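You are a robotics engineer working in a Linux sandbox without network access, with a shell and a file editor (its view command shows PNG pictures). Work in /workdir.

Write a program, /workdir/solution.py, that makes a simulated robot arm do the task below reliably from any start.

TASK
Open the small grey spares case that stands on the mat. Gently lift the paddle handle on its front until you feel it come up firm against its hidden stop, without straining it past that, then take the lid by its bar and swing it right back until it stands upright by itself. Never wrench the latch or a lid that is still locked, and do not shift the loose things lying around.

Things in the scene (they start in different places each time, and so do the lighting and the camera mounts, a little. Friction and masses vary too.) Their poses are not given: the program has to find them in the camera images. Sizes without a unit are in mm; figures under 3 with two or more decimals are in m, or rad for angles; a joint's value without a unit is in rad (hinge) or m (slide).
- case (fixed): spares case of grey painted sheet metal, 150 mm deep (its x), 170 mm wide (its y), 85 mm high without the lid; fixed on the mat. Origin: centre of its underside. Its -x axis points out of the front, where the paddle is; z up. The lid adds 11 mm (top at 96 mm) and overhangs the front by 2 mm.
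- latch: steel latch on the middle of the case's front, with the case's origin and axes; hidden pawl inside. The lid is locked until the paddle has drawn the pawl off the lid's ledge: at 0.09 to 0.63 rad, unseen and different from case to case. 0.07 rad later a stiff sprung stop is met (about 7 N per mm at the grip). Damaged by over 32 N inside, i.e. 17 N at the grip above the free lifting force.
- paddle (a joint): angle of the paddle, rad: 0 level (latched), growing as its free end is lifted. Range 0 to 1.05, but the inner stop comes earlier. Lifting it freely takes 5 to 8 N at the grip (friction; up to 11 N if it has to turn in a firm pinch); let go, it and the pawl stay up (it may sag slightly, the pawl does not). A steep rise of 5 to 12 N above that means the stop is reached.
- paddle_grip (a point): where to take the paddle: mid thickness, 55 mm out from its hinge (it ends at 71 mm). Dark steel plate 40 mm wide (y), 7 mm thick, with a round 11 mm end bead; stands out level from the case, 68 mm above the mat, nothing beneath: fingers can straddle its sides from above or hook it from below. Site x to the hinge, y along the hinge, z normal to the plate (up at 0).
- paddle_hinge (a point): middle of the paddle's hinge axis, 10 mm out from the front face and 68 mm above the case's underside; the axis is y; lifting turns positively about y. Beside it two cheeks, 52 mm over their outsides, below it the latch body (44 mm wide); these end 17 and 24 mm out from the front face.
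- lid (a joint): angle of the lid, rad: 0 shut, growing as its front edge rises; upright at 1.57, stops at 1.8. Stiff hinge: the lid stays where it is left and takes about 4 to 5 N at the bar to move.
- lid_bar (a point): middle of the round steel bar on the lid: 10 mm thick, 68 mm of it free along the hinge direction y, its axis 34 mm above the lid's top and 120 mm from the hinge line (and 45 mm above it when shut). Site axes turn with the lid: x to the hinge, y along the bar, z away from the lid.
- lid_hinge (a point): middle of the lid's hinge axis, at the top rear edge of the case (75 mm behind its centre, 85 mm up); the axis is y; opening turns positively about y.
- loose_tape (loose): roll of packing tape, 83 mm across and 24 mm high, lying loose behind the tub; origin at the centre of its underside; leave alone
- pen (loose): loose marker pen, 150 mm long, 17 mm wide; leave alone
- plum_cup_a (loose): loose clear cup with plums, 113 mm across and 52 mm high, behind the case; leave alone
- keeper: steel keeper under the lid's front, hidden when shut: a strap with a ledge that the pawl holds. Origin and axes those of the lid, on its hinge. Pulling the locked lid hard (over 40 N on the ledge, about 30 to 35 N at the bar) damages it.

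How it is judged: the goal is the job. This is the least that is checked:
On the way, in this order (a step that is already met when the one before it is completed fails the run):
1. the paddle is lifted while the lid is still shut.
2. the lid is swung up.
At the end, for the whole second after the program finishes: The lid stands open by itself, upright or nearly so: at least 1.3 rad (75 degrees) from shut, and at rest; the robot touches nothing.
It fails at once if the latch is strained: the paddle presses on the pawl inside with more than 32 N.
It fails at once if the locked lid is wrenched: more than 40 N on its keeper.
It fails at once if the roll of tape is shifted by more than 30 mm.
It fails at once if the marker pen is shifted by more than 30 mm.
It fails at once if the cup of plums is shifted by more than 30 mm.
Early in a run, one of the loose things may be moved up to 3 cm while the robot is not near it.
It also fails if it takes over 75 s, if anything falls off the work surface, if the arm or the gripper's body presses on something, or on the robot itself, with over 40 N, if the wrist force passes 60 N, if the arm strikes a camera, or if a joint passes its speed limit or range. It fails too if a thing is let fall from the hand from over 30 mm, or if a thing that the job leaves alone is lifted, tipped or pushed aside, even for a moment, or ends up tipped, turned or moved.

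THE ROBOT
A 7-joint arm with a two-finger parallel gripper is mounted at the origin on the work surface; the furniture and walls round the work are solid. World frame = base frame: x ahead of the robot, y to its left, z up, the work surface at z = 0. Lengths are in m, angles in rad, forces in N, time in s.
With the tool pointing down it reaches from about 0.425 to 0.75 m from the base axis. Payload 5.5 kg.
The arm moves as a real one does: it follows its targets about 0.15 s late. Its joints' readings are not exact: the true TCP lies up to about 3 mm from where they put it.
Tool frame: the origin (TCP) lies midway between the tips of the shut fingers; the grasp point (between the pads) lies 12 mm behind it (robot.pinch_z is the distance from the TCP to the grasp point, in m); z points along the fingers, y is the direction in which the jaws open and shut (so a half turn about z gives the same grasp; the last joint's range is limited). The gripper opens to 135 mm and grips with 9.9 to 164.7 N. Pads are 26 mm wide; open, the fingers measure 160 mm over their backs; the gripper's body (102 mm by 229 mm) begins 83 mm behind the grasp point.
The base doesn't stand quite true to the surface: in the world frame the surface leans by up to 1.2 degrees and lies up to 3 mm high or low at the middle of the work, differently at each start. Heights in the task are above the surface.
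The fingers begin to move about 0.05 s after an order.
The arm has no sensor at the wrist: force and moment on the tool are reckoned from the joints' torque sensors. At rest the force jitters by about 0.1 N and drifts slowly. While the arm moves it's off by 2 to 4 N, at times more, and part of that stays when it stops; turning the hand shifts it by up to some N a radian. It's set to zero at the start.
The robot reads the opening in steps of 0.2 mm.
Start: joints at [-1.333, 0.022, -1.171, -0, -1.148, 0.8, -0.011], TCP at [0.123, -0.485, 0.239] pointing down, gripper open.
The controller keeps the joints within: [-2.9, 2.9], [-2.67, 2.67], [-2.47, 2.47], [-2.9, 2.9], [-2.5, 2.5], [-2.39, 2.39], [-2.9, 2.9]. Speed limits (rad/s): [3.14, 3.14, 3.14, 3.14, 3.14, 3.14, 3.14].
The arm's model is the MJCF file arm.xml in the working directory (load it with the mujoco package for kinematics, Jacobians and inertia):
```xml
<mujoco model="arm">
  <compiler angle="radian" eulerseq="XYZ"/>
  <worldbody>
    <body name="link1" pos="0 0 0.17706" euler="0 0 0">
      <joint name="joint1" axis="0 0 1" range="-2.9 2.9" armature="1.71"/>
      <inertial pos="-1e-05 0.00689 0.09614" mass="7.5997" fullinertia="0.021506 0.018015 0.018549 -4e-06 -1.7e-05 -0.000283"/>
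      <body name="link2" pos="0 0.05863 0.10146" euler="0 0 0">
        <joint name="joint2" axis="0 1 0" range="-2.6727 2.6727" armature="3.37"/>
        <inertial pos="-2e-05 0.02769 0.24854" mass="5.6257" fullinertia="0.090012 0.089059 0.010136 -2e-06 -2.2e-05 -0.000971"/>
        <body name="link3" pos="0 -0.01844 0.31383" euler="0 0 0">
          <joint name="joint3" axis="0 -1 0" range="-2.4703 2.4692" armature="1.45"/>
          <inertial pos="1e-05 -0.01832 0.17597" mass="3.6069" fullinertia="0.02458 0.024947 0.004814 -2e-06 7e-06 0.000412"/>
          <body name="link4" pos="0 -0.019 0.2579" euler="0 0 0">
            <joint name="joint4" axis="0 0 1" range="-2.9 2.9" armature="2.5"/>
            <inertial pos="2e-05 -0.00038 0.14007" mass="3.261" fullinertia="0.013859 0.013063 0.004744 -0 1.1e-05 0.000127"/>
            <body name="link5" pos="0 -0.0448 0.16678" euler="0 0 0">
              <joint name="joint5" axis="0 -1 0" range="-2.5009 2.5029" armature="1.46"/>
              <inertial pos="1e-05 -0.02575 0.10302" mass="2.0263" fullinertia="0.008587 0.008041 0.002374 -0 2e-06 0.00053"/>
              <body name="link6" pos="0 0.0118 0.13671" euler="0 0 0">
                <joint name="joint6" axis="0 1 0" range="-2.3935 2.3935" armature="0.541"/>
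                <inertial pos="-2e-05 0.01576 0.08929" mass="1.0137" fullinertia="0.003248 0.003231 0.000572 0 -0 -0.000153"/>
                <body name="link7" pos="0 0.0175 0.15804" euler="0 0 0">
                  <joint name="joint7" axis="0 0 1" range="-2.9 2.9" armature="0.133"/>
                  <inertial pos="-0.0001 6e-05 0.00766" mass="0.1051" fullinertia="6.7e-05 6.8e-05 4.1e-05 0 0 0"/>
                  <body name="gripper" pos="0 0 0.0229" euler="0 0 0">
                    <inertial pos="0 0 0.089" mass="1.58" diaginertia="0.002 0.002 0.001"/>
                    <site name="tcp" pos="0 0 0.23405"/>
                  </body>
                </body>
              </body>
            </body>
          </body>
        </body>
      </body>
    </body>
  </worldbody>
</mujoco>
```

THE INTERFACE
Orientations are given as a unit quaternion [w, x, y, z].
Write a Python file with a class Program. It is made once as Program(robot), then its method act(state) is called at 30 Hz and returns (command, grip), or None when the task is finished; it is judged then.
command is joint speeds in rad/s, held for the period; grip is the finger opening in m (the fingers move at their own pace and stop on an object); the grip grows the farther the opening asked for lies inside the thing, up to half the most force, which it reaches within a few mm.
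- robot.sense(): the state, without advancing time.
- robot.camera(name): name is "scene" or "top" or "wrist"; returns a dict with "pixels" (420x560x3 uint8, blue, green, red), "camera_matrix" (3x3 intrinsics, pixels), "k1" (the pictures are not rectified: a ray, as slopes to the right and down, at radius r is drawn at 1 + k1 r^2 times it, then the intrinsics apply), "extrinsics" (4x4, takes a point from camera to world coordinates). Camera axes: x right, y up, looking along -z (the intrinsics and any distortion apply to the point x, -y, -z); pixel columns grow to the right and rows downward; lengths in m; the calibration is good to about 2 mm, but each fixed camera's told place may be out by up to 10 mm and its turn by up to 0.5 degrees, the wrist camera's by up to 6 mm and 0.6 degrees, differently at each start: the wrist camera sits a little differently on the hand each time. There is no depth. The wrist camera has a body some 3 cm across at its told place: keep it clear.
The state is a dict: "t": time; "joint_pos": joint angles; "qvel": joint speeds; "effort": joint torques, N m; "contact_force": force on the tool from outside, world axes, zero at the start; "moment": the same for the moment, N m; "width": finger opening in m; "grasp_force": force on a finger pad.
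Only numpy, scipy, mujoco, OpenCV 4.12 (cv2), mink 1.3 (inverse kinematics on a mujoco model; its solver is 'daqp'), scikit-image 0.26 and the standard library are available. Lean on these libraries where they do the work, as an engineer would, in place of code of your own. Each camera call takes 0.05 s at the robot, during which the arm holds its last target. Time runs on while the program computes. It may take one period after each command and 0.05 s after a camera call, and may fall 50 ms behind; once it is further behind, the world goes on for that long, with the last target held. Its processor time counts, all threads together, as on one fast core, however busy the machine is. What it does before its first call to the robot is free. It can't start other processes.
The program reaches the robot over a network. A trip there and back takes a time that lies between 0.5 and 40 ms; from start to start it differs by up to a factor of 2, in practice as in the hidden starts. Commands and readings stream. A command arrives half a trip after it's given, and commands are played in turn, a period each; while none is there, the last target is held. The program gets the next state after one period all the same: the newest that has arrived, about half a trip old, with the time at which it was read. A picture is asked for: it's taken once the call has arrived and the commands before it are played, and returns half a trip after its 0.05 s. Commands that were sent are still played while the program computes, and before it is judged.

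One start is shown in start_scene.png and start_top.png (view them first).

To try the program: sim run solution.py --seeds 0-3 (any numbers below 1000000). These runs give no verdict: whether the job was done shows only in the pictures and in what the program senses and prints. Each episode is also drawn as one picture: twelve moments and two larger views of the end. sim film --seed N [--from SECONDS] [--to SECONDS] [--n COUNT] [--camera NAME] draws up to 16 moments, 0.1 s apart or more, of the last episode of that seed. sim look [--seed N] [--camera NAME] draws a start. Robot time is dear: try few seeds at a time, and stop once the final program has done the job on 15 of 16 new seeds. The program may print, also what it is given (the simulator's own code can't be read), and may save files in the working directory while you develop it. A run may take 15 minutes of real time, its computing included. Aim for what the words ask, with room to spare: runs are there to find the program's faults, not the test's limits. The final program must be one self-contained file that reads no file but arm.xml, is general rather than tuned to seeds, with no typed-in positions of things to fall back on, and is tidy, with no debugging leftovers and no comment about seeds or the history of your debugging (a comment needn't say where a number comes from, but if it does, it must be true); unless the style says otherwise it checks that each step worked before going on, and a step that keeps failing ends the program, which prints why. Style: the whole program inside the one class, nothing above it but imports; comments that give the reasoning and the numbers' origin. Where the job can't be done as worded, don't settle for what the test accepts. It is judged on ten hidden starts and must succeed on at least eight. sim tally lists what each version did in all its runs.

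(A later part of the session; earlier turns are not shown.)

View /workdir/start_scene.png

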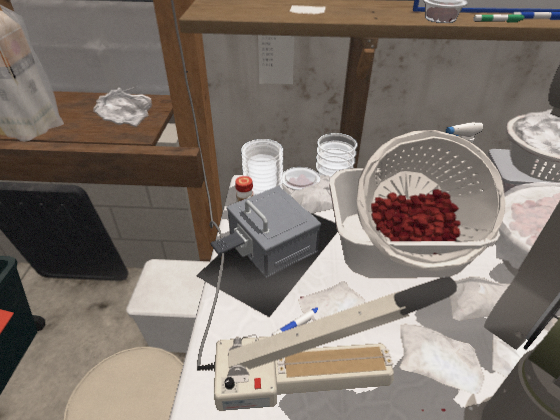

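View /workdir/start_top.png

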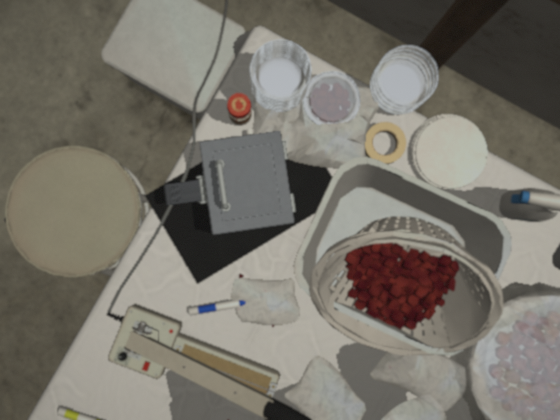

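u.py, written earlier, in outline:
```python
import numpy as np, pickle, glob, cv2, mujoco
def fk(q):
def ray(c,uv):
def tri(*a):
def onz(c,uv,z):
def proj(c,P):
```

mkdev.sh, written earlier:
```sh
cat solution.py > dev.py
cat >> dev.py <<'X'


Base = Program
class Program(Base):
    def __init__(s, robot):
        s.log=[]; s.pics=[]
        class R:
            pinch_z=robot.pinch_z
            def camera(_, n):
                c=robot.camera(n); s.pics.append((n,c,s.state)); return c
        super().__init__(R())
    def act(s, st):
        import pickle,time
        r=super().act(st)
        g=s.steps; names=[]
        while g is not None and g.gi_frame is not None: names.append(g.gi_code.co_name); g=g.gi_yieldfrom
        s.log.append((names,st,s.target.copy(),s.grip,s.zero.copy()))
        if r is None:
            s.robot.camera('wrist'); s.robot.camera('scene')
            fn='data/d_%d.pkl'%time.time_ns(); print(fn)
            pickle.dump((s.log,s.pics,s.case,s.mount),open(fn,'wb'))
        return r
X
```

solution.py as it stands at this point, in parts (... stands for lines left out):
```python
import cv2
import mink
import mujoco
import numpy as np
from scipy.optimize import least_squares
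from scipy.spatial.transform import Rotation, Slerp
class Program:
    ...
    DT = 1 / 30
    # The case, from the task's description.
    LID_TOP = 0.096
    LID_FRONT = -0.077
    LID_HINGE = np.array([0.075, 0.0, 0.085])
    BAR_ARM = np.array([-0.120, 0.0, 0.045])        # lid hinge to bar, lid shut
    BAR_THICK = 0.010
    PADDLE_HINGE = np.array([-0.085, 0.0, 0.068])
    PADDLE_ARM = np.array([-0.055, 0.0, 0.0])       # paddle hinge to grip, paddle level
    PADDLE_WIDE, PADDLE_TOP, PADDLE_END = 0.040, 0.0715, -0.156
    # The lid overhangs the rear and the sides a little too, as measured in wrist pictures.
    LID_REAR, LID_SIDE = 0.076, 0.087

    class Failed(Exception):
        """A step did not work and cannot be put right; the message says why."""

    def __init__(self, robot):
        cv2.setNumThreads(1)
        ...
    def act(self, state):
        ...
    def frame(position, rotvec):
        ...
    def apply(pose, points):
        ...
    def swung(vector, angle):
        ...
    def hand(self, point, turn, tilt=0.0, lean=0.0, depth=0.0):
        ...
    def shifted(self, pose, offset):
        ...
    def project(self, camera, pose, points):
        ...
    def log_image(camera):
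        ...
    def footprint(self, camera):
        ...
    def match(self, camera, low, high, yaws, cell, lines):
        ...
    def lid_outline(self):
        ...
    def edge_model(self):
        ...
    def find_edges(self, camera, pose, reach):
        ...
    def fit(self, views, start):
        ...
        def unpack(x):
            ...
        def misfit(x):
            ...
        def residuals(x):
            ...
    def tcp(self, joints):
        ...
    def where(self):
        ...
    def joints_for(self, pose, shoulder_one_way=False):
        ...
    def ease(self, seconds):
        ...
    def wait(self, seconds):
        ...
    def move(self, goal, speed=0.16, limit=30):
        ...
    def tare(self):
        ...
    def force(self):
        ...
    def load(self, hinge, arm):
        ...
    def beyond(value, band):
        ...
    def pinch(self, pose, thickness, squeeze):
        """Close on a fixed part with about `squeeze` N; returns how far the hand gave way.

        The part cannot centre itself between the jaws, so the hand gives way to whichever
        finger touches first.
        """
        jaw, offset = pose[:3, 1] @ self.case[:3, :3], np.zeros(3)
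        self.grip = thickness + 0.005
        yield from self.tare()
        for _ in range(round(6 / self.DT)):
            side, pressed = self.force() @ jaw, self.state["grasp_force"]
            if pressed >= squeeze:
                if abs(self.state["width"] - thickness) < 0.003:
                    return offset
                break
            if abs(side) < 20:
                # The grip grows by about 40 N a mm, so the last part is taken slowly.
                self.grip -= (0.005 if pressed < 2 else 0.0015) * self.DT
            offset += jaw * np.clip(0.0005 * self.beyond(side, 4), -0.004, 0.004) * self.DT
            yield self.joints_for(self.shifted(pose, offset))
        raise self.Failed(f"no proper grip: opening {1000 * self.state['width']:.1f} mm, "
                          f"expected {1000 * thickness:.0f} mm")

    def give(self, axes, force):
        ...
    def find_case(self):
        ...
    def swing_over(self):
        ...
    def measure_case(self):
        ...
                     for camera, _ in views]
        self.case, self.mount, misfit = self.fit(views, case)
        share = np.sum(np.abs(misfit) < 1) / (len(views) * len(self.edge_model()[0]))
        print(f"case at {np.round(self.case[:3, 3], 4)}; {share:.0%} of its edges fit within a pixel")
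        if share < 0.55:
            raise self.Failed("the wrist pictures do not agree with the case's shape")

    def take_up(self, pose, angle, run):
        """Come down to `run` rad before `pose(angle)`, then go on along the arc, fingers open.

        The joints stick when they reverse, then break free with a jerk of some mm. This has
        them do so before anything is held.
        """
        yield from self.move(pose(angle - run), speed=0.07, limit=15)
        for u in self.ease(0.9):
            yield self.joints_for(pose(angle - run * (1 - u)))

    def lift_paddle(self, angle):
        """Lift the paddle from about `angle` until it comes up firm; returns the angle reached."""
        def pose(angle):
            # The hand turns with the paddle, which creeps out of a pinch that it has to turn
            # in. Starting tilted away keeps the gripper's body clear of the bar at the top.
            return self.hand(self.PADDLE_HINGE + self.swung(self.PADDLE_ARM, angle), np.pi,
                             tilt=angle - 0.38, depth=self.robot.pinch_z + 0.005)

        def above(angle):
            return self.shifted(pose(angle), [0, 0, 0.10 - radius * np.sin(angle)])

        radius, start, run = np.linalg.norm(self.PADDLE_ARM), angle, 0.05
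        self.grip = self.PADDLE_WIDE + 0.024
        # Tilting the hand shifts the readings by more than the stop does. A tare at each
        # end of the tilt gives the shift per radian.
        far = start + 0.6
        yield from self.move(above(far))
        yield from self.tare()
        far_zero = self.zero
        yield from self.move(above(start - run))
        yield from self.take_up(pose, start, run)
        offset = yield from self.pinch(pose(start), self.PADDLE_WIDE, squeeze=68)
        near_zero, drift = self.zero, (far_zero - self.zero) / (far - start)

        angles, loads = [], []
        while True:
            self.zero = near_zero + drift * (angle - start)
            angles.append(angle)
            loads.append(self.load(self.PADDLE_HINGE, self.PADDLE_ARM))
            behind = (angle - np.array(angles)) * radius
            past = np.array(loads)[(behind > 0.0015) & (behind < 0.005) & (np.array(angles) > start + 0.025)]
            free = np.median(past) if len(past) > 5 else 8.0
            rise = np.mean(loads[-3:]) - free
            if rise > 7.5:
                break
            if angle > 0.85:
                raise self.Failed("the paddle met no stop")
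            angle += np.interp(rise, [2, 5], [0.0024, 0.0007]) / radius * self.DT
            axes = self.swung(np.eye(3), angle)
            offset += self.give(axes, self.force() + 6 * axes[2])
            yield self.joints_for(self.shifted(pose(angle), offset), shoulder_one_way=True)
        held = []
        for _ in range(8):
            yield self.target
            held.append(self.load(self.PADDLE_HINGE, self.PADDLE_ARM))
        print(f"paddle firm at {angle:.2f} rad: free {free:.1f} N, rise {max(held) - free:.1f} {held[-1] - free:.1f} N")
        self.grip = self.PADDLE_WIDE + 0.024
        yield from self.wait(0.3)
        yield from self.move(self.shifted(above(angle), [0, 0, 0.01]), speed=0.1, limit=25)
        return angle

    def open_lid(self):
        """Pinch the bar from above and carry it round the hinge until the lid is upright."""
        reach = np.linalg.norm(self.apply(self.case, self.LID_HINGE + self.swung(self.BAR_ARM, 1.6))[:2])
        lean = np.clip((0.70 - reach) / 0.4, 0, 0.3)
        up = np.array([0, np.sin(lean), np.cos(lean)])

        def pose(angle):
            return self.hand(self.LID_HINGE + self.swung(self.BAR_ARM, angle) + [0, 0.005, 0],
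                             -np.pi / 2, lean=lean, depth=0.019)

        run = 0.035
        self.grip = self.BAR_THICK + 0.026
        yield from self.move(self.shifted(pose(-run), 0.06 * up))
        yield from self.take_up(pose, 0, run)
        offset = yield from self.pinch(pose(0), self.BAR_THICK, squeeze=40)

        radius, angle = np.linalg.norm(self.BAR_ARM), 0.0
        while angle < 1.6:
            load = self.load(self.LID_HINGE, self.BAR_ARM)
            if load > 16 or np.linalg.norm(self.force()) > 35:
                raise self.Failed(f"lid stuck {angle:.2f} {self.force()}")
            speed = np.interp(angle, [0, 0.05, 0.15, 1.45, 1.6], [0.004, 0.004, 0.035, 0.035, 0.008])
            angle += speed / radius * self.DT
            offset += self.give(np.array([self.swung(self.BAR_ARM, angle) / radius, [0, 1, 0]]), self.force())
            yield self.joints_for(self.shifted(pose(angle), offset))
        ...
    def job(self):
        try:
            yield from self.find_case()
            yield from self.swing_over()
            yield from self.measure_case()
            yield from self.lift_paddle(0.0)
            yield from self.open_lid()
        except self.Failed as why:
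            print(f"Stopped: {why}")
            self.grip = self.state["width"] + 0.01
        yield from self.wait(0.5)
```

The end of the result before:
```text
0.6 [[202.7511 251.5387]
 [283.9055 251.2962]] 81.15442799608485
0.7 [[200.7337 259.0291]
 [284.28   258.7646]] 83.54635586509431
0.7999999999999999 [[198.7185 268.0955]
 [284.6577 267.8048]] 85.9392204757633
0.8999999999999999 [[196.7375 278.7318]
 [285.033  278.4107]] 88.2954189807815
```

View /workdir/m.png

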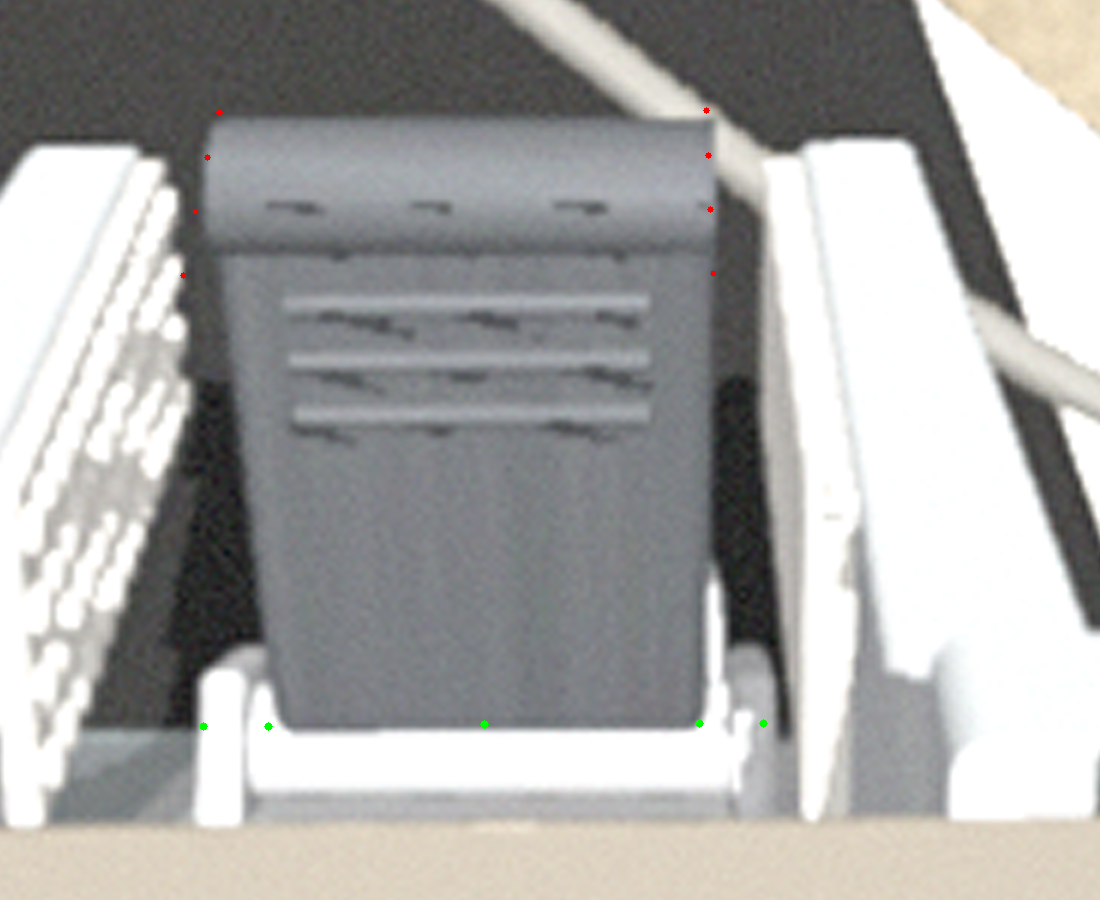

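```bash
cd /workdir; python - <<'E'
s=open('solution.py').read()
a=s.index("        angles, loads = [], []");b=s.index("        self.grip = self.PADDLE_WIDE + 0.024\n        yield from self.wait(0.3)")
s=s[:a]+'''        step, efforts = 0.003 * self.DT, []
        while True:
            self.zero = near_zero + drift * (angle - start)
            axes = self.swung(np.eye(3), angle)
            efforts.append((self.load(self.PADDLE_HINGE, self.PADDLE_ARM) - self.force() @ axes[2]) / 2)
            past = efforts[25:-20][-50:]
            free = np.median(past) if len(past) > 5 else 8.0
            if np.mean(efforts[-2:]) > min(free + 6, 19):
                break
            if angle > 0.82:
                raise self.Failed("the paddle met no stop")
            angle += step / radius
            offset += self.give(axes[:2], self.force())
            yield self.joints_for(self.shifted(pose(angle), offset), shoulder_one_way=True)
        held = []
        for _ in range(8):
            yield self.target
            held.append((self.load(self.PADDLE_HINGE, self.PADDLE_ARM) - self.force() @ axes[2]) / 2)
        print(f"paddle firm at {angle:.2f} rad: free {free:.1f} N, rise {max(held) - free:.1f} {held[-1] - free:.1f} N")
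'''+s[b:]
open('solution.py','w').write(s)
E
cat > multi.py <<'E'
from u import *
import sys
n=int(sys.argv[1]);files=sorted(glob.glob('data/d_*'))[-n:];rows=[]
for fn in files:
  log,pics,case,mount=pickle.load(open(fn,'rb'));Ci=np.linalg.inv(case);ims=[]
  for name,H,r in (('lift_paddle',[-.085,0,.068],.055),('open_lid',[.075,0,.085],.128)):
    I=[i for i,l in enumerate(log) if name in l[0] and 'pinch' in l[0]]
    if not I: ims.append(np.zeros((200,1900,3),np.uint8));continue
    J=[i for i,l in enumerate(log) if name in l[0] and l[0][-1]!='move'];L=log[I[0]+20:J[-1]+1];t=[l[1]['t'] for l in L];o=[]
    for l in L:
      F=(l[1]['contact_force']-l[4][:3])@case[:3,:3];M=(l[1]['moment']-l[4][3:])@case[:3,:3];T=Ci@fk(l[1]['joint_pos'])
      g=(T@[0,0,-.017,1])[:3]-H;g[1]=0;g/=np.linalg.norm(g);tan=np.cross([0,1,0],g)
      o.append([-(M+np.cross((T@[0,0,-.25695,1])[:3]-H,F))[1]/r,-F@tan,F@g,F[1],l[1]['grasp_force']/10])
    o=np.array(o)
    plot([(fn[-10:-4]+' load Ft',t,o[:,:2])],'a.png',W=570,H=200);plot([('rad y gf/10',t,o[:,2:])],'b.png',W=380,H=200)
    ims.append(np.hstack([cv2.imread('a.png'),cv2.imread('b.png')]))
  rows.append(np.hstack([i[:,:950] for i in ims]))
cv2.imwrite('p.png',np.vstack(rows))
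E
sh mkdev.sh; sim run dev.py --seeds 0-2; python multi.py 3
```

View /workdir/p.png

```text
seed 0: ran (33.56 s, 0.99 s of it while the program computed)
  peaks (forces smoothed over 0.04 s; joint_speed as a share of its limit): {'wrist_N': 12.8, 'joint_speed': 0.64}
  printed:
    case at [0.5775 0.1681 0.0063]; 93% of its edges fit within a pixel
    Stopped: the paddle met no stop
    data/d_1799226806467598509.pkl
seed 1: ran (47.93 s, 1.08 s of it while the program computed)
  peaks (forces smoothed over 0.04 s; joint_speed as a share of its limit): {'wrist_N': 18.71, 'joint_speed': 0.63}
  printed:
    case at [0.544  0.2128 0.0027]; 87% of its edges fit within a pixel
    paddle firm at 0.66 rad: free 9.5 N, rise 9.3 9.2 N
    data/d_1799226818565476992.pkl
seed 2: ran (33.99 s, 1.1 s of it while the program computed)
  peaks (forces smoothed over 0.04 s; joint_speed as a share of its limit): {'wrist_N': 13.8, 'joint_speed': 0.73}
  printed:
    case at [ 5.958e-01  1.224e-01 -1.000e-04]; 88% of its edges fit within a pixel
    paddle firm at 0.23 rad: free 13.0 N, rise 7.4 7.3 N
    Stopped: lid stuck 0.37 [-8.65581689 -1.74274426 -5.55025266]
    data/d_1799226808467786609.pkl
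seed 0 drawn, picture: /workdir/pics/film_11_0.png
seed 1 drawn, picture: /workdir/pics/film_11_1.png
seed 2 drawn, picture: /workdir/pics/film_11_2.png
3 run
```

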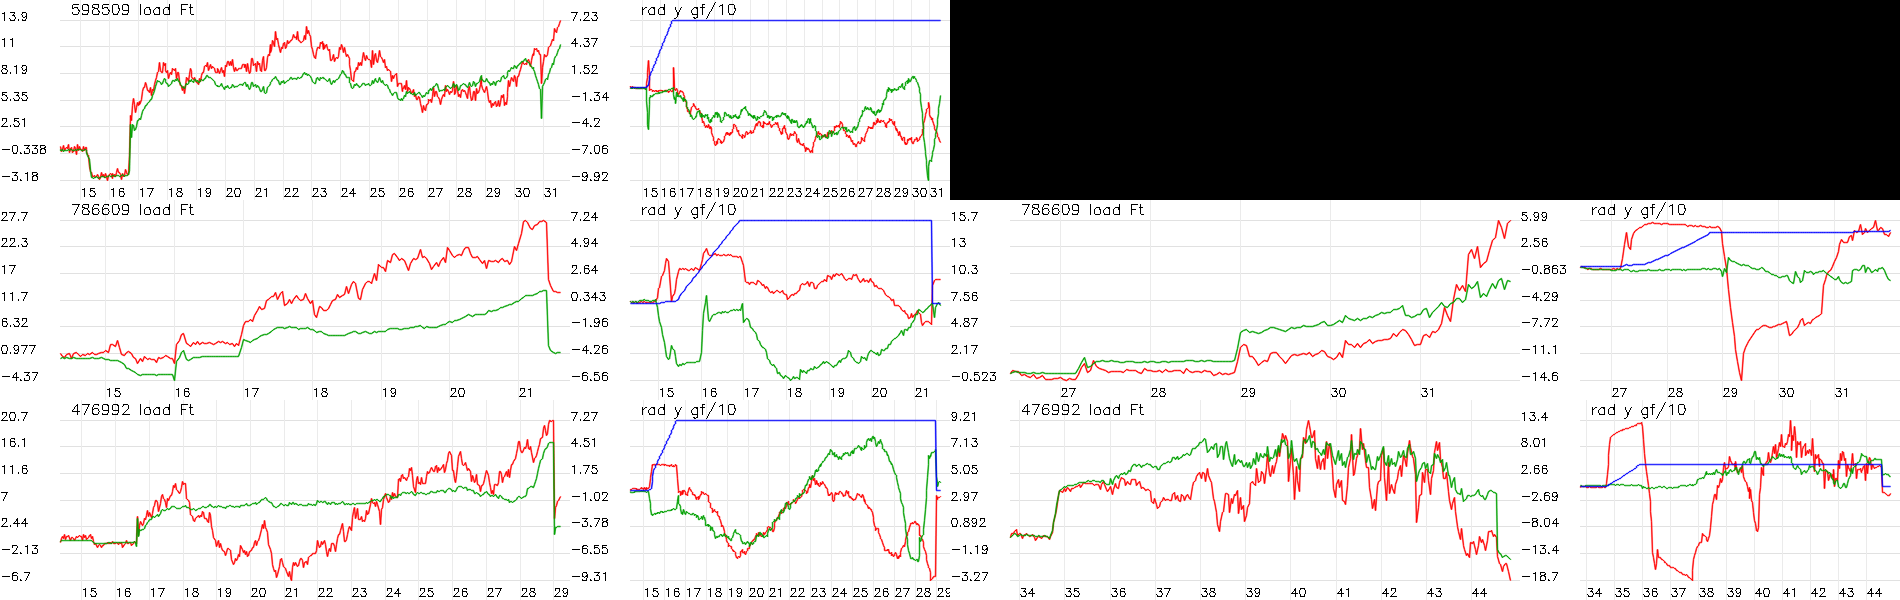

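```bash
cd /workdir; cat > slip.py <<'E'
import sys,subprocess,cv2,numpy as np
seed=sys.argv[1];ims=[]
for t in sys.argv[2:]:
    p=subprocess.run(f'sim film --seed {seed} --from {t} --to {t} --n 1 --camera wrist',shell=True,capture_output=True,text=True).stdout.split()[1]
    im=cv2.imread(p)[:,:600];g=np.log(im[250:410,245:295].mean((1,2))+5);dg=np.abs(np.diff(g));k=[i for i in range(1,len(dg)-1) if dg[i]>.06 and dg[i]>=max(dg[i-1],dg[i+1])]
    print(t,[round(float((dg[i-1:i+2]@[i-1,i,i+1])/dg[i-1:i+2].sum()),1) for i in k])
    ims.append(cv2.resize(np.clip(im[250:410,190:350]*2.,0,255).astype(np.uint8),None,fx=2,fy=2))
cv2.imwrite(f'slip{seed}.png',np.hstack(ims))
E
python slip.py 0 17 25 29.4 30.4 31.3 32.5; python slip.py 1 17 23 27.8 28.4 28.9 29.2;python slip.py 2 17 18.5 19.5 20.5 21.3 21.6
python -c "
from u import *
cv2.imwrite('m.png',np.vstack([cv2.imread(f'slip{i}.png') for i in range(3)]))
for fn in sorted(glob.glob('data/d_*'))[-3:]:
  log,pics,case,mount=pickle.load(open(fn,'rb'));Ci=np.linalg.inv(case)
  i=[i for i in range(1,len(log)) if log[i-1][1]['grasp_force']>50 and log[i][1]['grasp_force']<50][0]
  for l in (log[i-2],log[i+3]):
      F=(l[1]['contact_force']-l[4][:3])@case[:3,:3];M=(l[1]['moment']-l[4][3:])@case[:3,:3];T=Ci@fk(l[1]['joint_pos']);H=np.array([-.085,0,.068])
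      g=(T@[0,0,-.017,1])[:3]-H;g[1]=0;g/=np.linalg.norm(g);tan=np.cross([0,1,0],g)
      print(l[1]['t'],np.array([-(M+np.cross((T@[0,0,-.25695,1])[:3]-H,F))[1]/.055,-F@tan,F@g,F[1]]))
"
```

View /workdir/m.png

View /workdir/pics/film_11_1.png

```text
17 [31.0, 63.2, 65.1, 71.9, 81.4, 130.7, 135.3, 140.0, 144.2]
25 [9.2, 31.2, 55.1, 64.7, 73.9, 81.4, 130.7, 144.6]
29.4 [31.4, 33.7, 48.2, 54.2, 56.6, 65.0, 72.0, 74.2, 81.2, 106.0, 130.6, 139.8, 145.0]
30.4 [31.1, 33.0, 48.2, 56.0, 62.4, 65.3, 71.5, 74.4, 82.0, 86.0, 119.9, 131.0, 133.2, 139.9, 144.9]
31.3 [30.9, 32.8, 48.1, 54.0, 55.9, 62.9, 65.1, 69.2, 71.3, 74.1, 82.0, 86.0, 131.9, 140.9, 144.9]
32.5 [22.4, 38.1, 44.1, 47.0, 56.0, 59.0, 63.9, 66.3, 75.1, 129.2, 131.6, 138.6, 144.9]
17 [31.1, 32.9, 62.1, 63.8, 71.1, 72.8, 75.7, 79.4, 80.9, 130.8, 138.0]
23 [31.3, 64.2, 74.0, 81.3, 104.2, 120.6, 130.4, 138.0]
27.8 [22.0, 31.3, 64.3, 73.7, 81.2, 130.7, 138.0]
28.4 [25.1, 31.1, 32.8, 64.7, 73.9, 81.3, 131.0, 138.1]
28.9 [26.9, 31.2, 64.8, 74.0, 81.3, 130.5, 138.0]
29.2 [26.0, 51.8, 60.8, 69.3, 78.8, 129.6, 138.1]
17 [35.7, 37.7, 60.9, 68.2, 76.3, 78.0, 85.2, 133.6, 141.0]
18.5 [1.8, 35.5, 37.7, 60.9, 68.2, 76.3, 78.1, 85.2, 133.8, 141.2]
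19.5 [9.0, 35.9, 49.9, 60.9, 68.2, 76.3, 78.1, 85.2, 133.8, 141.3]
20.5 [15.7, 35.9, 59.0, 68.2, 78.0, 85.2, 133.5, 141.4]
21.3 [20.8, 35.5, 58.8, 60.8, 65.6, 68.8, 76.2, 78.2, 85.2, 133.7, 141.4]
21.6 [19.7, 33.4, 50.4, 57.8, 63.4, 66.9, 74.1, 77.1, 83.2, 132.5, 141.6]
31.65 [14.1543 10.8979 -5.8485  2.0615]
31.8167 [-5.8506 -0.7086 -0.3366 -0.49  ]
21.3667 [27.6908 13.5968 -1.6688 -0.1469]
21.5333 [13.4225  1.0052  2.1518  0.074 ]
28.95 [20.6432 16.9239 -8.9548  4.1377]
29.1167 [ 6.8179  2.511  -0.8063  0.7909]
```

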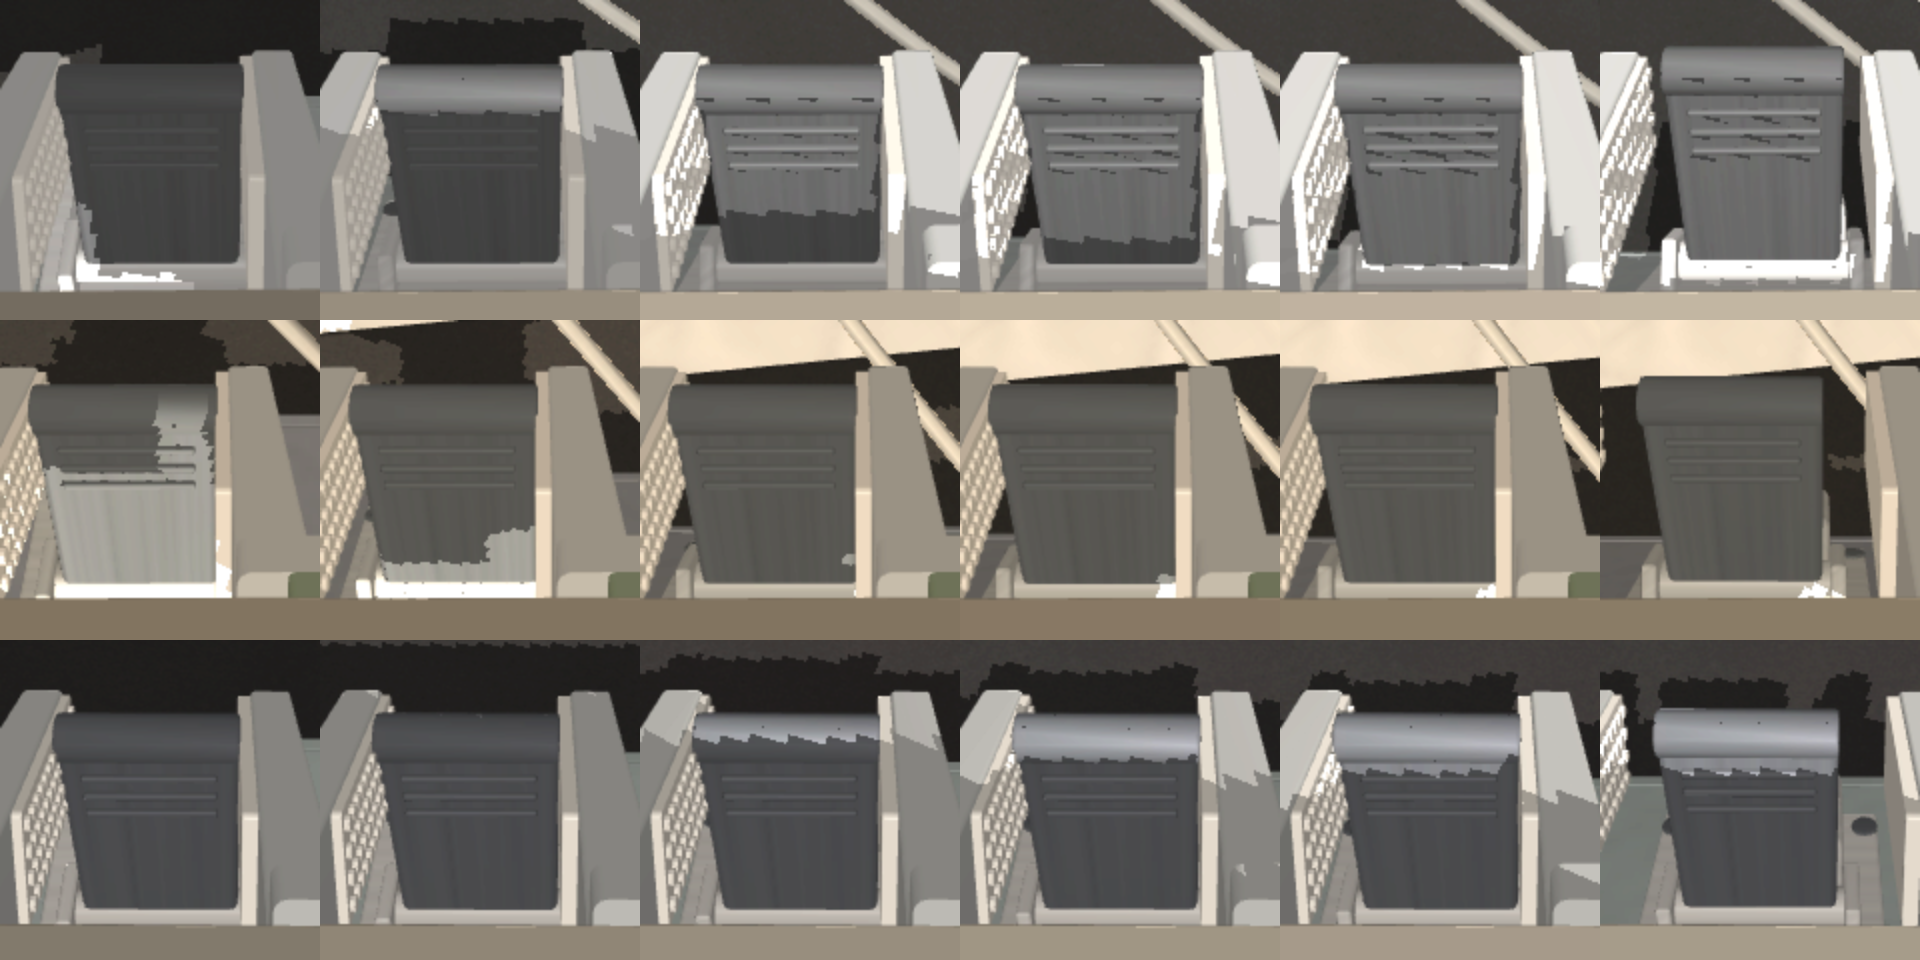

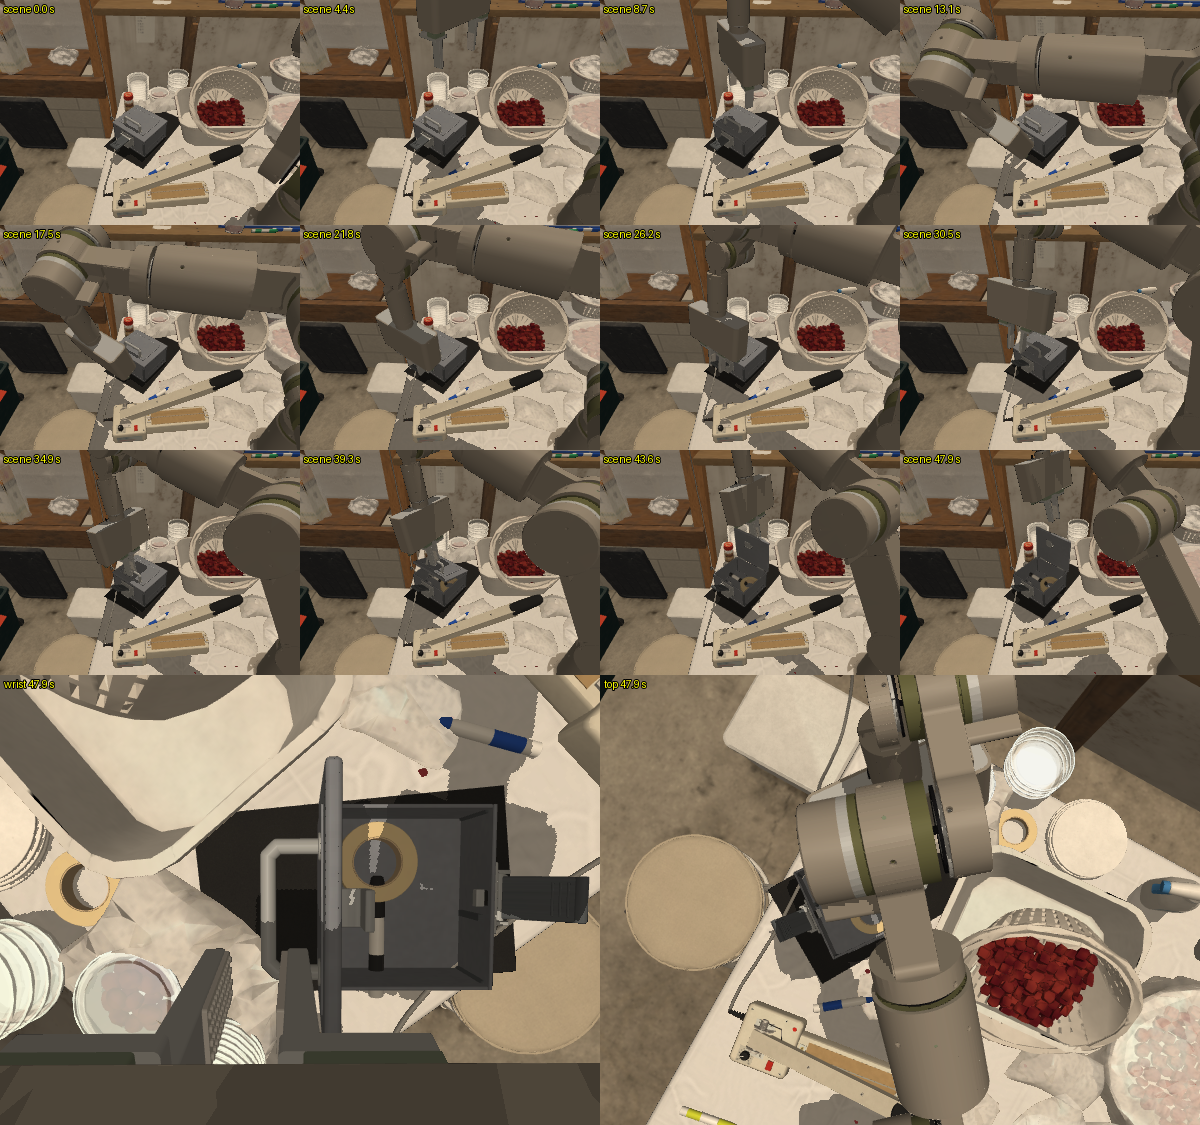

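```bash
cd /workdir; python - <<'E'
s=open('solution.py').read()
a=s.index("    def take_up");b=s.index("    def job")
s=s[:a]+'''    def take_up(self, pose, angle, run):
        """Come down to `run` rad before `pose(angle)`, then go on along the arc, fingers open.

        The joints stick when they reverse, then break free with a jerk of some mm. This has
        them do so before anything is held.
        """
        yield from self.move(pose(angle - run), speed=0.07, limit=15)
        for u in self.ease(0.9):
            yield self.joints_for(pose(angle - run * (1 - u)))

    def lift_paddle(self, angle):
        """Lift the paddle from about `angle` until it comes up firm; returns the angle reached."""
        def pose(angle):
            tilt = 0.45 * angle - 0.42
            point = self.PADDLE_HINGE + self.swung(self.BEAD_ARM, angle) + self.swung([-0.006, 0, 0], tilt)
            return self.hand(point, np.pi, tilt=tilt, depth=0.024)

        def above(angle):
            return self.shifted(pose(angle), [0, 0, 0.10 - radius * np.sin(angle)])

        radius, run = np.linalg.norm(self.BEAD_ARM), 0.08
        self.grip = self.PADDLE_WIDE + 0.024
        yield from self.move(above(angle - run))
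        yield from self.take_up(pose, angle, run)
        offset = yield from self.pinch(pose(angle), self.PADDLE_WIDE, squeeze=42)

        step, pulls = 0.0036 * self.DT, []
        while True:
            pulls.append(-self.force() @ self.swung([0, 0, 1], 0.87 * angle))
            past = pulls[25:-25][-45:]
            free = np.median(past) if len(past) > 5 else 13.0
            if np.mean(pulls[-3:]) > min(free + 4.5, 21):
                break
            if angle > 1.05:
                raise self.Failed("the paddle met no stop")
            angle += step / radius
            offset += self.give(np.array([[0, 1, 0]]), self.force())
            yield self.joints_for(self.shifted(pose(angle), offset), shoulder_one_way=True)
        held = []
        for _ in range(8):
            yield self.target
            held.append(-self.force() @ self.swung([0, 0, 1], 0.87 * angle))
        print(f"paddle firm at {angle:.2f} rad: free {free:.1f} N, rise {max(held) - free:.1f} {held[-1] - free:.1f} N")
        self.grip = self.PADDLE_WIDE + 0.024
        yield from self.wait(0.3)
        yield from self.move(self.shifted(above(angle), [0, 0, 0.02]), speed=0.1, limit=25)
        return angle

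    def open_lid(self):
        """Pinch the bar from above and carry it round the hinge until the lid is upright."""
        reach = np.linalg.norm(self.apply(self.case, self.LID_HINGE + self.swung(self.BAR_ARM, 1.6))[:2])
        lean = np.clip((0.70 - reach) / 0.4, 0, 0.3)
        up = np.array([0, np.sin(lean), np.cos(lean)])

        def pose(angle):
            return self.hand(self.LID_HINGE + self.swung(self.BAR_ARM, angle) + [0, 0.005, 0],
                             -np.pi / 2, lean=lean, depth=0.019)

        run = 0.035
        self.grip = self.BAR_THICK + 0.026
        yield from self.move(self.shifted(pose(-run), 0.06 * up))
        yield from self.take_up(pose, 0, run)
        offset = yield from self.pinch(pose(0), self.BAR_THICK, squeeze=30)

        radius, angle, first = np.linalg.norm(self.BAR_ARM), 0.0, self.where()
        while angle < 1.6:
            out = self.swung(self.BAR_ARM, angle) / radius
            pull = -self.force() @ np.cross([0, 1, 0], out)
            moved = np.linalg.norm(self.where() - first)
            if (moved < 0.005 and pull > 13) or np.linalg.norm(self.force()) > 35:
                raise self.Failed(f"lid stuck {angle:.2f} {self.force()}")
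            speed = min(np.interp(moved, [0.005, 0.015], [0.0035, 0.035]), np.interp(angle, [1.45, 1.6], [0.035, 0.008]))
            angle += speed / radius * self.DT
            offset += self.give(np.array([out, [0, 1, 0]]), self.force())
            yield self.joints_for(self.shifted(pose(angle), offset))
        yield from self.wait(0.3)
        self.grip = self.BAR_THICK + 0.014
        yield from self.wait(0.4)
        yield from self.move(self.shifted(pose(angle), offset + 0.09 * up), speed=0.08, limit=12)

'''+s[b:]
s=s.replace("    PADDLE_ARM = np.array([-0.055, 0.0, 0.0])       # paddle hinge to grip, paddle level","    BEAD_ARM = np.array([-0.0655, 0.0, 0.0])        # paddle hinge to its end bead, paddle level")
s=s.replace("LID_REAR, LID_SIDE = 0.076","LID_REAR, LID_SIDE = 0.077")
s=s.replace("np.clip(0.0005 * self.beyond(side, 4), -0.004, 0.004)","np.clip(0.0004 * self.beyond(side, 8), -0.004, 0.004)")
open('solution.py','w').write(s)
E
cat >> multi.py <<'E'
for fn in files:
  log,pics,case,mount=pickle.load(open(fn,'rb'));Ci=np.linalg.inv(case)
  i=[i for i in range(1,len(log)) if log[i-1][1]['grasp_force']>10 and log[i][1]['grasp_force']<10][0];o=[]
  for l in (log[i-4],log[i-3],log[i-2],log[i+2],log[i+3],log[i+4]):
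      F=(l[1]['contact_force']-l[4][:3])@case[:3,:3];M=(l[1]['moment']-l[4][3:])@case[:3,:3];T=Ci@fk(l[1]['joint_pos']);H=np.array([-.085,0,.068])
      o.append(-(M+np.cross((T@[0,0,-.25695,1])[:3]-H,F))[1]/.055)
  print(fn[-10:-4],'total load at grip released: %.1f'%(np.mean(o[:3])-np.mean(o[3:])),case[:3,3],np.degrees(np.arctan2(case[1,0],case[0,0])).round()%360)
E
sh mkdev.sh; sim run dev.py --seeds 0-2; python multi.py 3
```

View /workdir/p.png

```text
seed 0: ran (52.93 s, 1.0 s of it while the program computed)
  peaks (forces smoothed over 0.04 s; joint_speed as a share of its limit): {'wrist_N': 24.8, 'joint_speed': 0.68}
  printed:
    case at [0.5776 0.1688 0.0054]; 91% of its edges fit within a pixel
    paddle firm at 0.94 rad: free 14.4 N, rise 6.2 6.0 N
    data/d_1799227030850126829.pkl
seed 1: ran (47.2 s, 1.09 s of it while the program computed)
  peaks (forces smoothed over 0.04 s; joint_speed as a share of its limit): {'wrist_N': 18.69, 'joint_speed': 0.72}
  printed:
    case at [0.5442 0.2136 0.0018]; 86% of its edges fit within a pixel
    paddle firm at 0.70 rad: free 13.2 N, rise 5.8 5.8 N
    data/d_1799227026685996271.pkl
seed 2: ran (39.65 s, 1.06 s of it while the program computed)
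  peaks (forces smoothed over 0.04 s; joint_speed as a share of its limit): {'wrist_N': 15.11, 'joint_speed': 0.77}
  printed:
    case at [ 0.5953  0.1228 -0.0011]; 86% of its edges fit within a pixel
    paddle firm at 0.24 rad: free 9.8 N, rise 6.7 6.7 N
    data/d_1799227022913956203.pkl
seed 0 drawn, picture: /workdir/pics/film_14_0.png
seed 1 drawn, picture: /workdir/pics/film_14_1.png
seed 2 drawn, picture: /workdir/pics/film_14_2.png
3 run
956203 total load at grip released: 14.1 [ 0.5953  0.1228 -0.0011] 288.0
996271 total load at grip released: 9.5 [0.5442 0.2136 0.0018] 294.0
126829 total load at grip released: 15.1 [0.5776 0.1688 0.0054] 281.0
```

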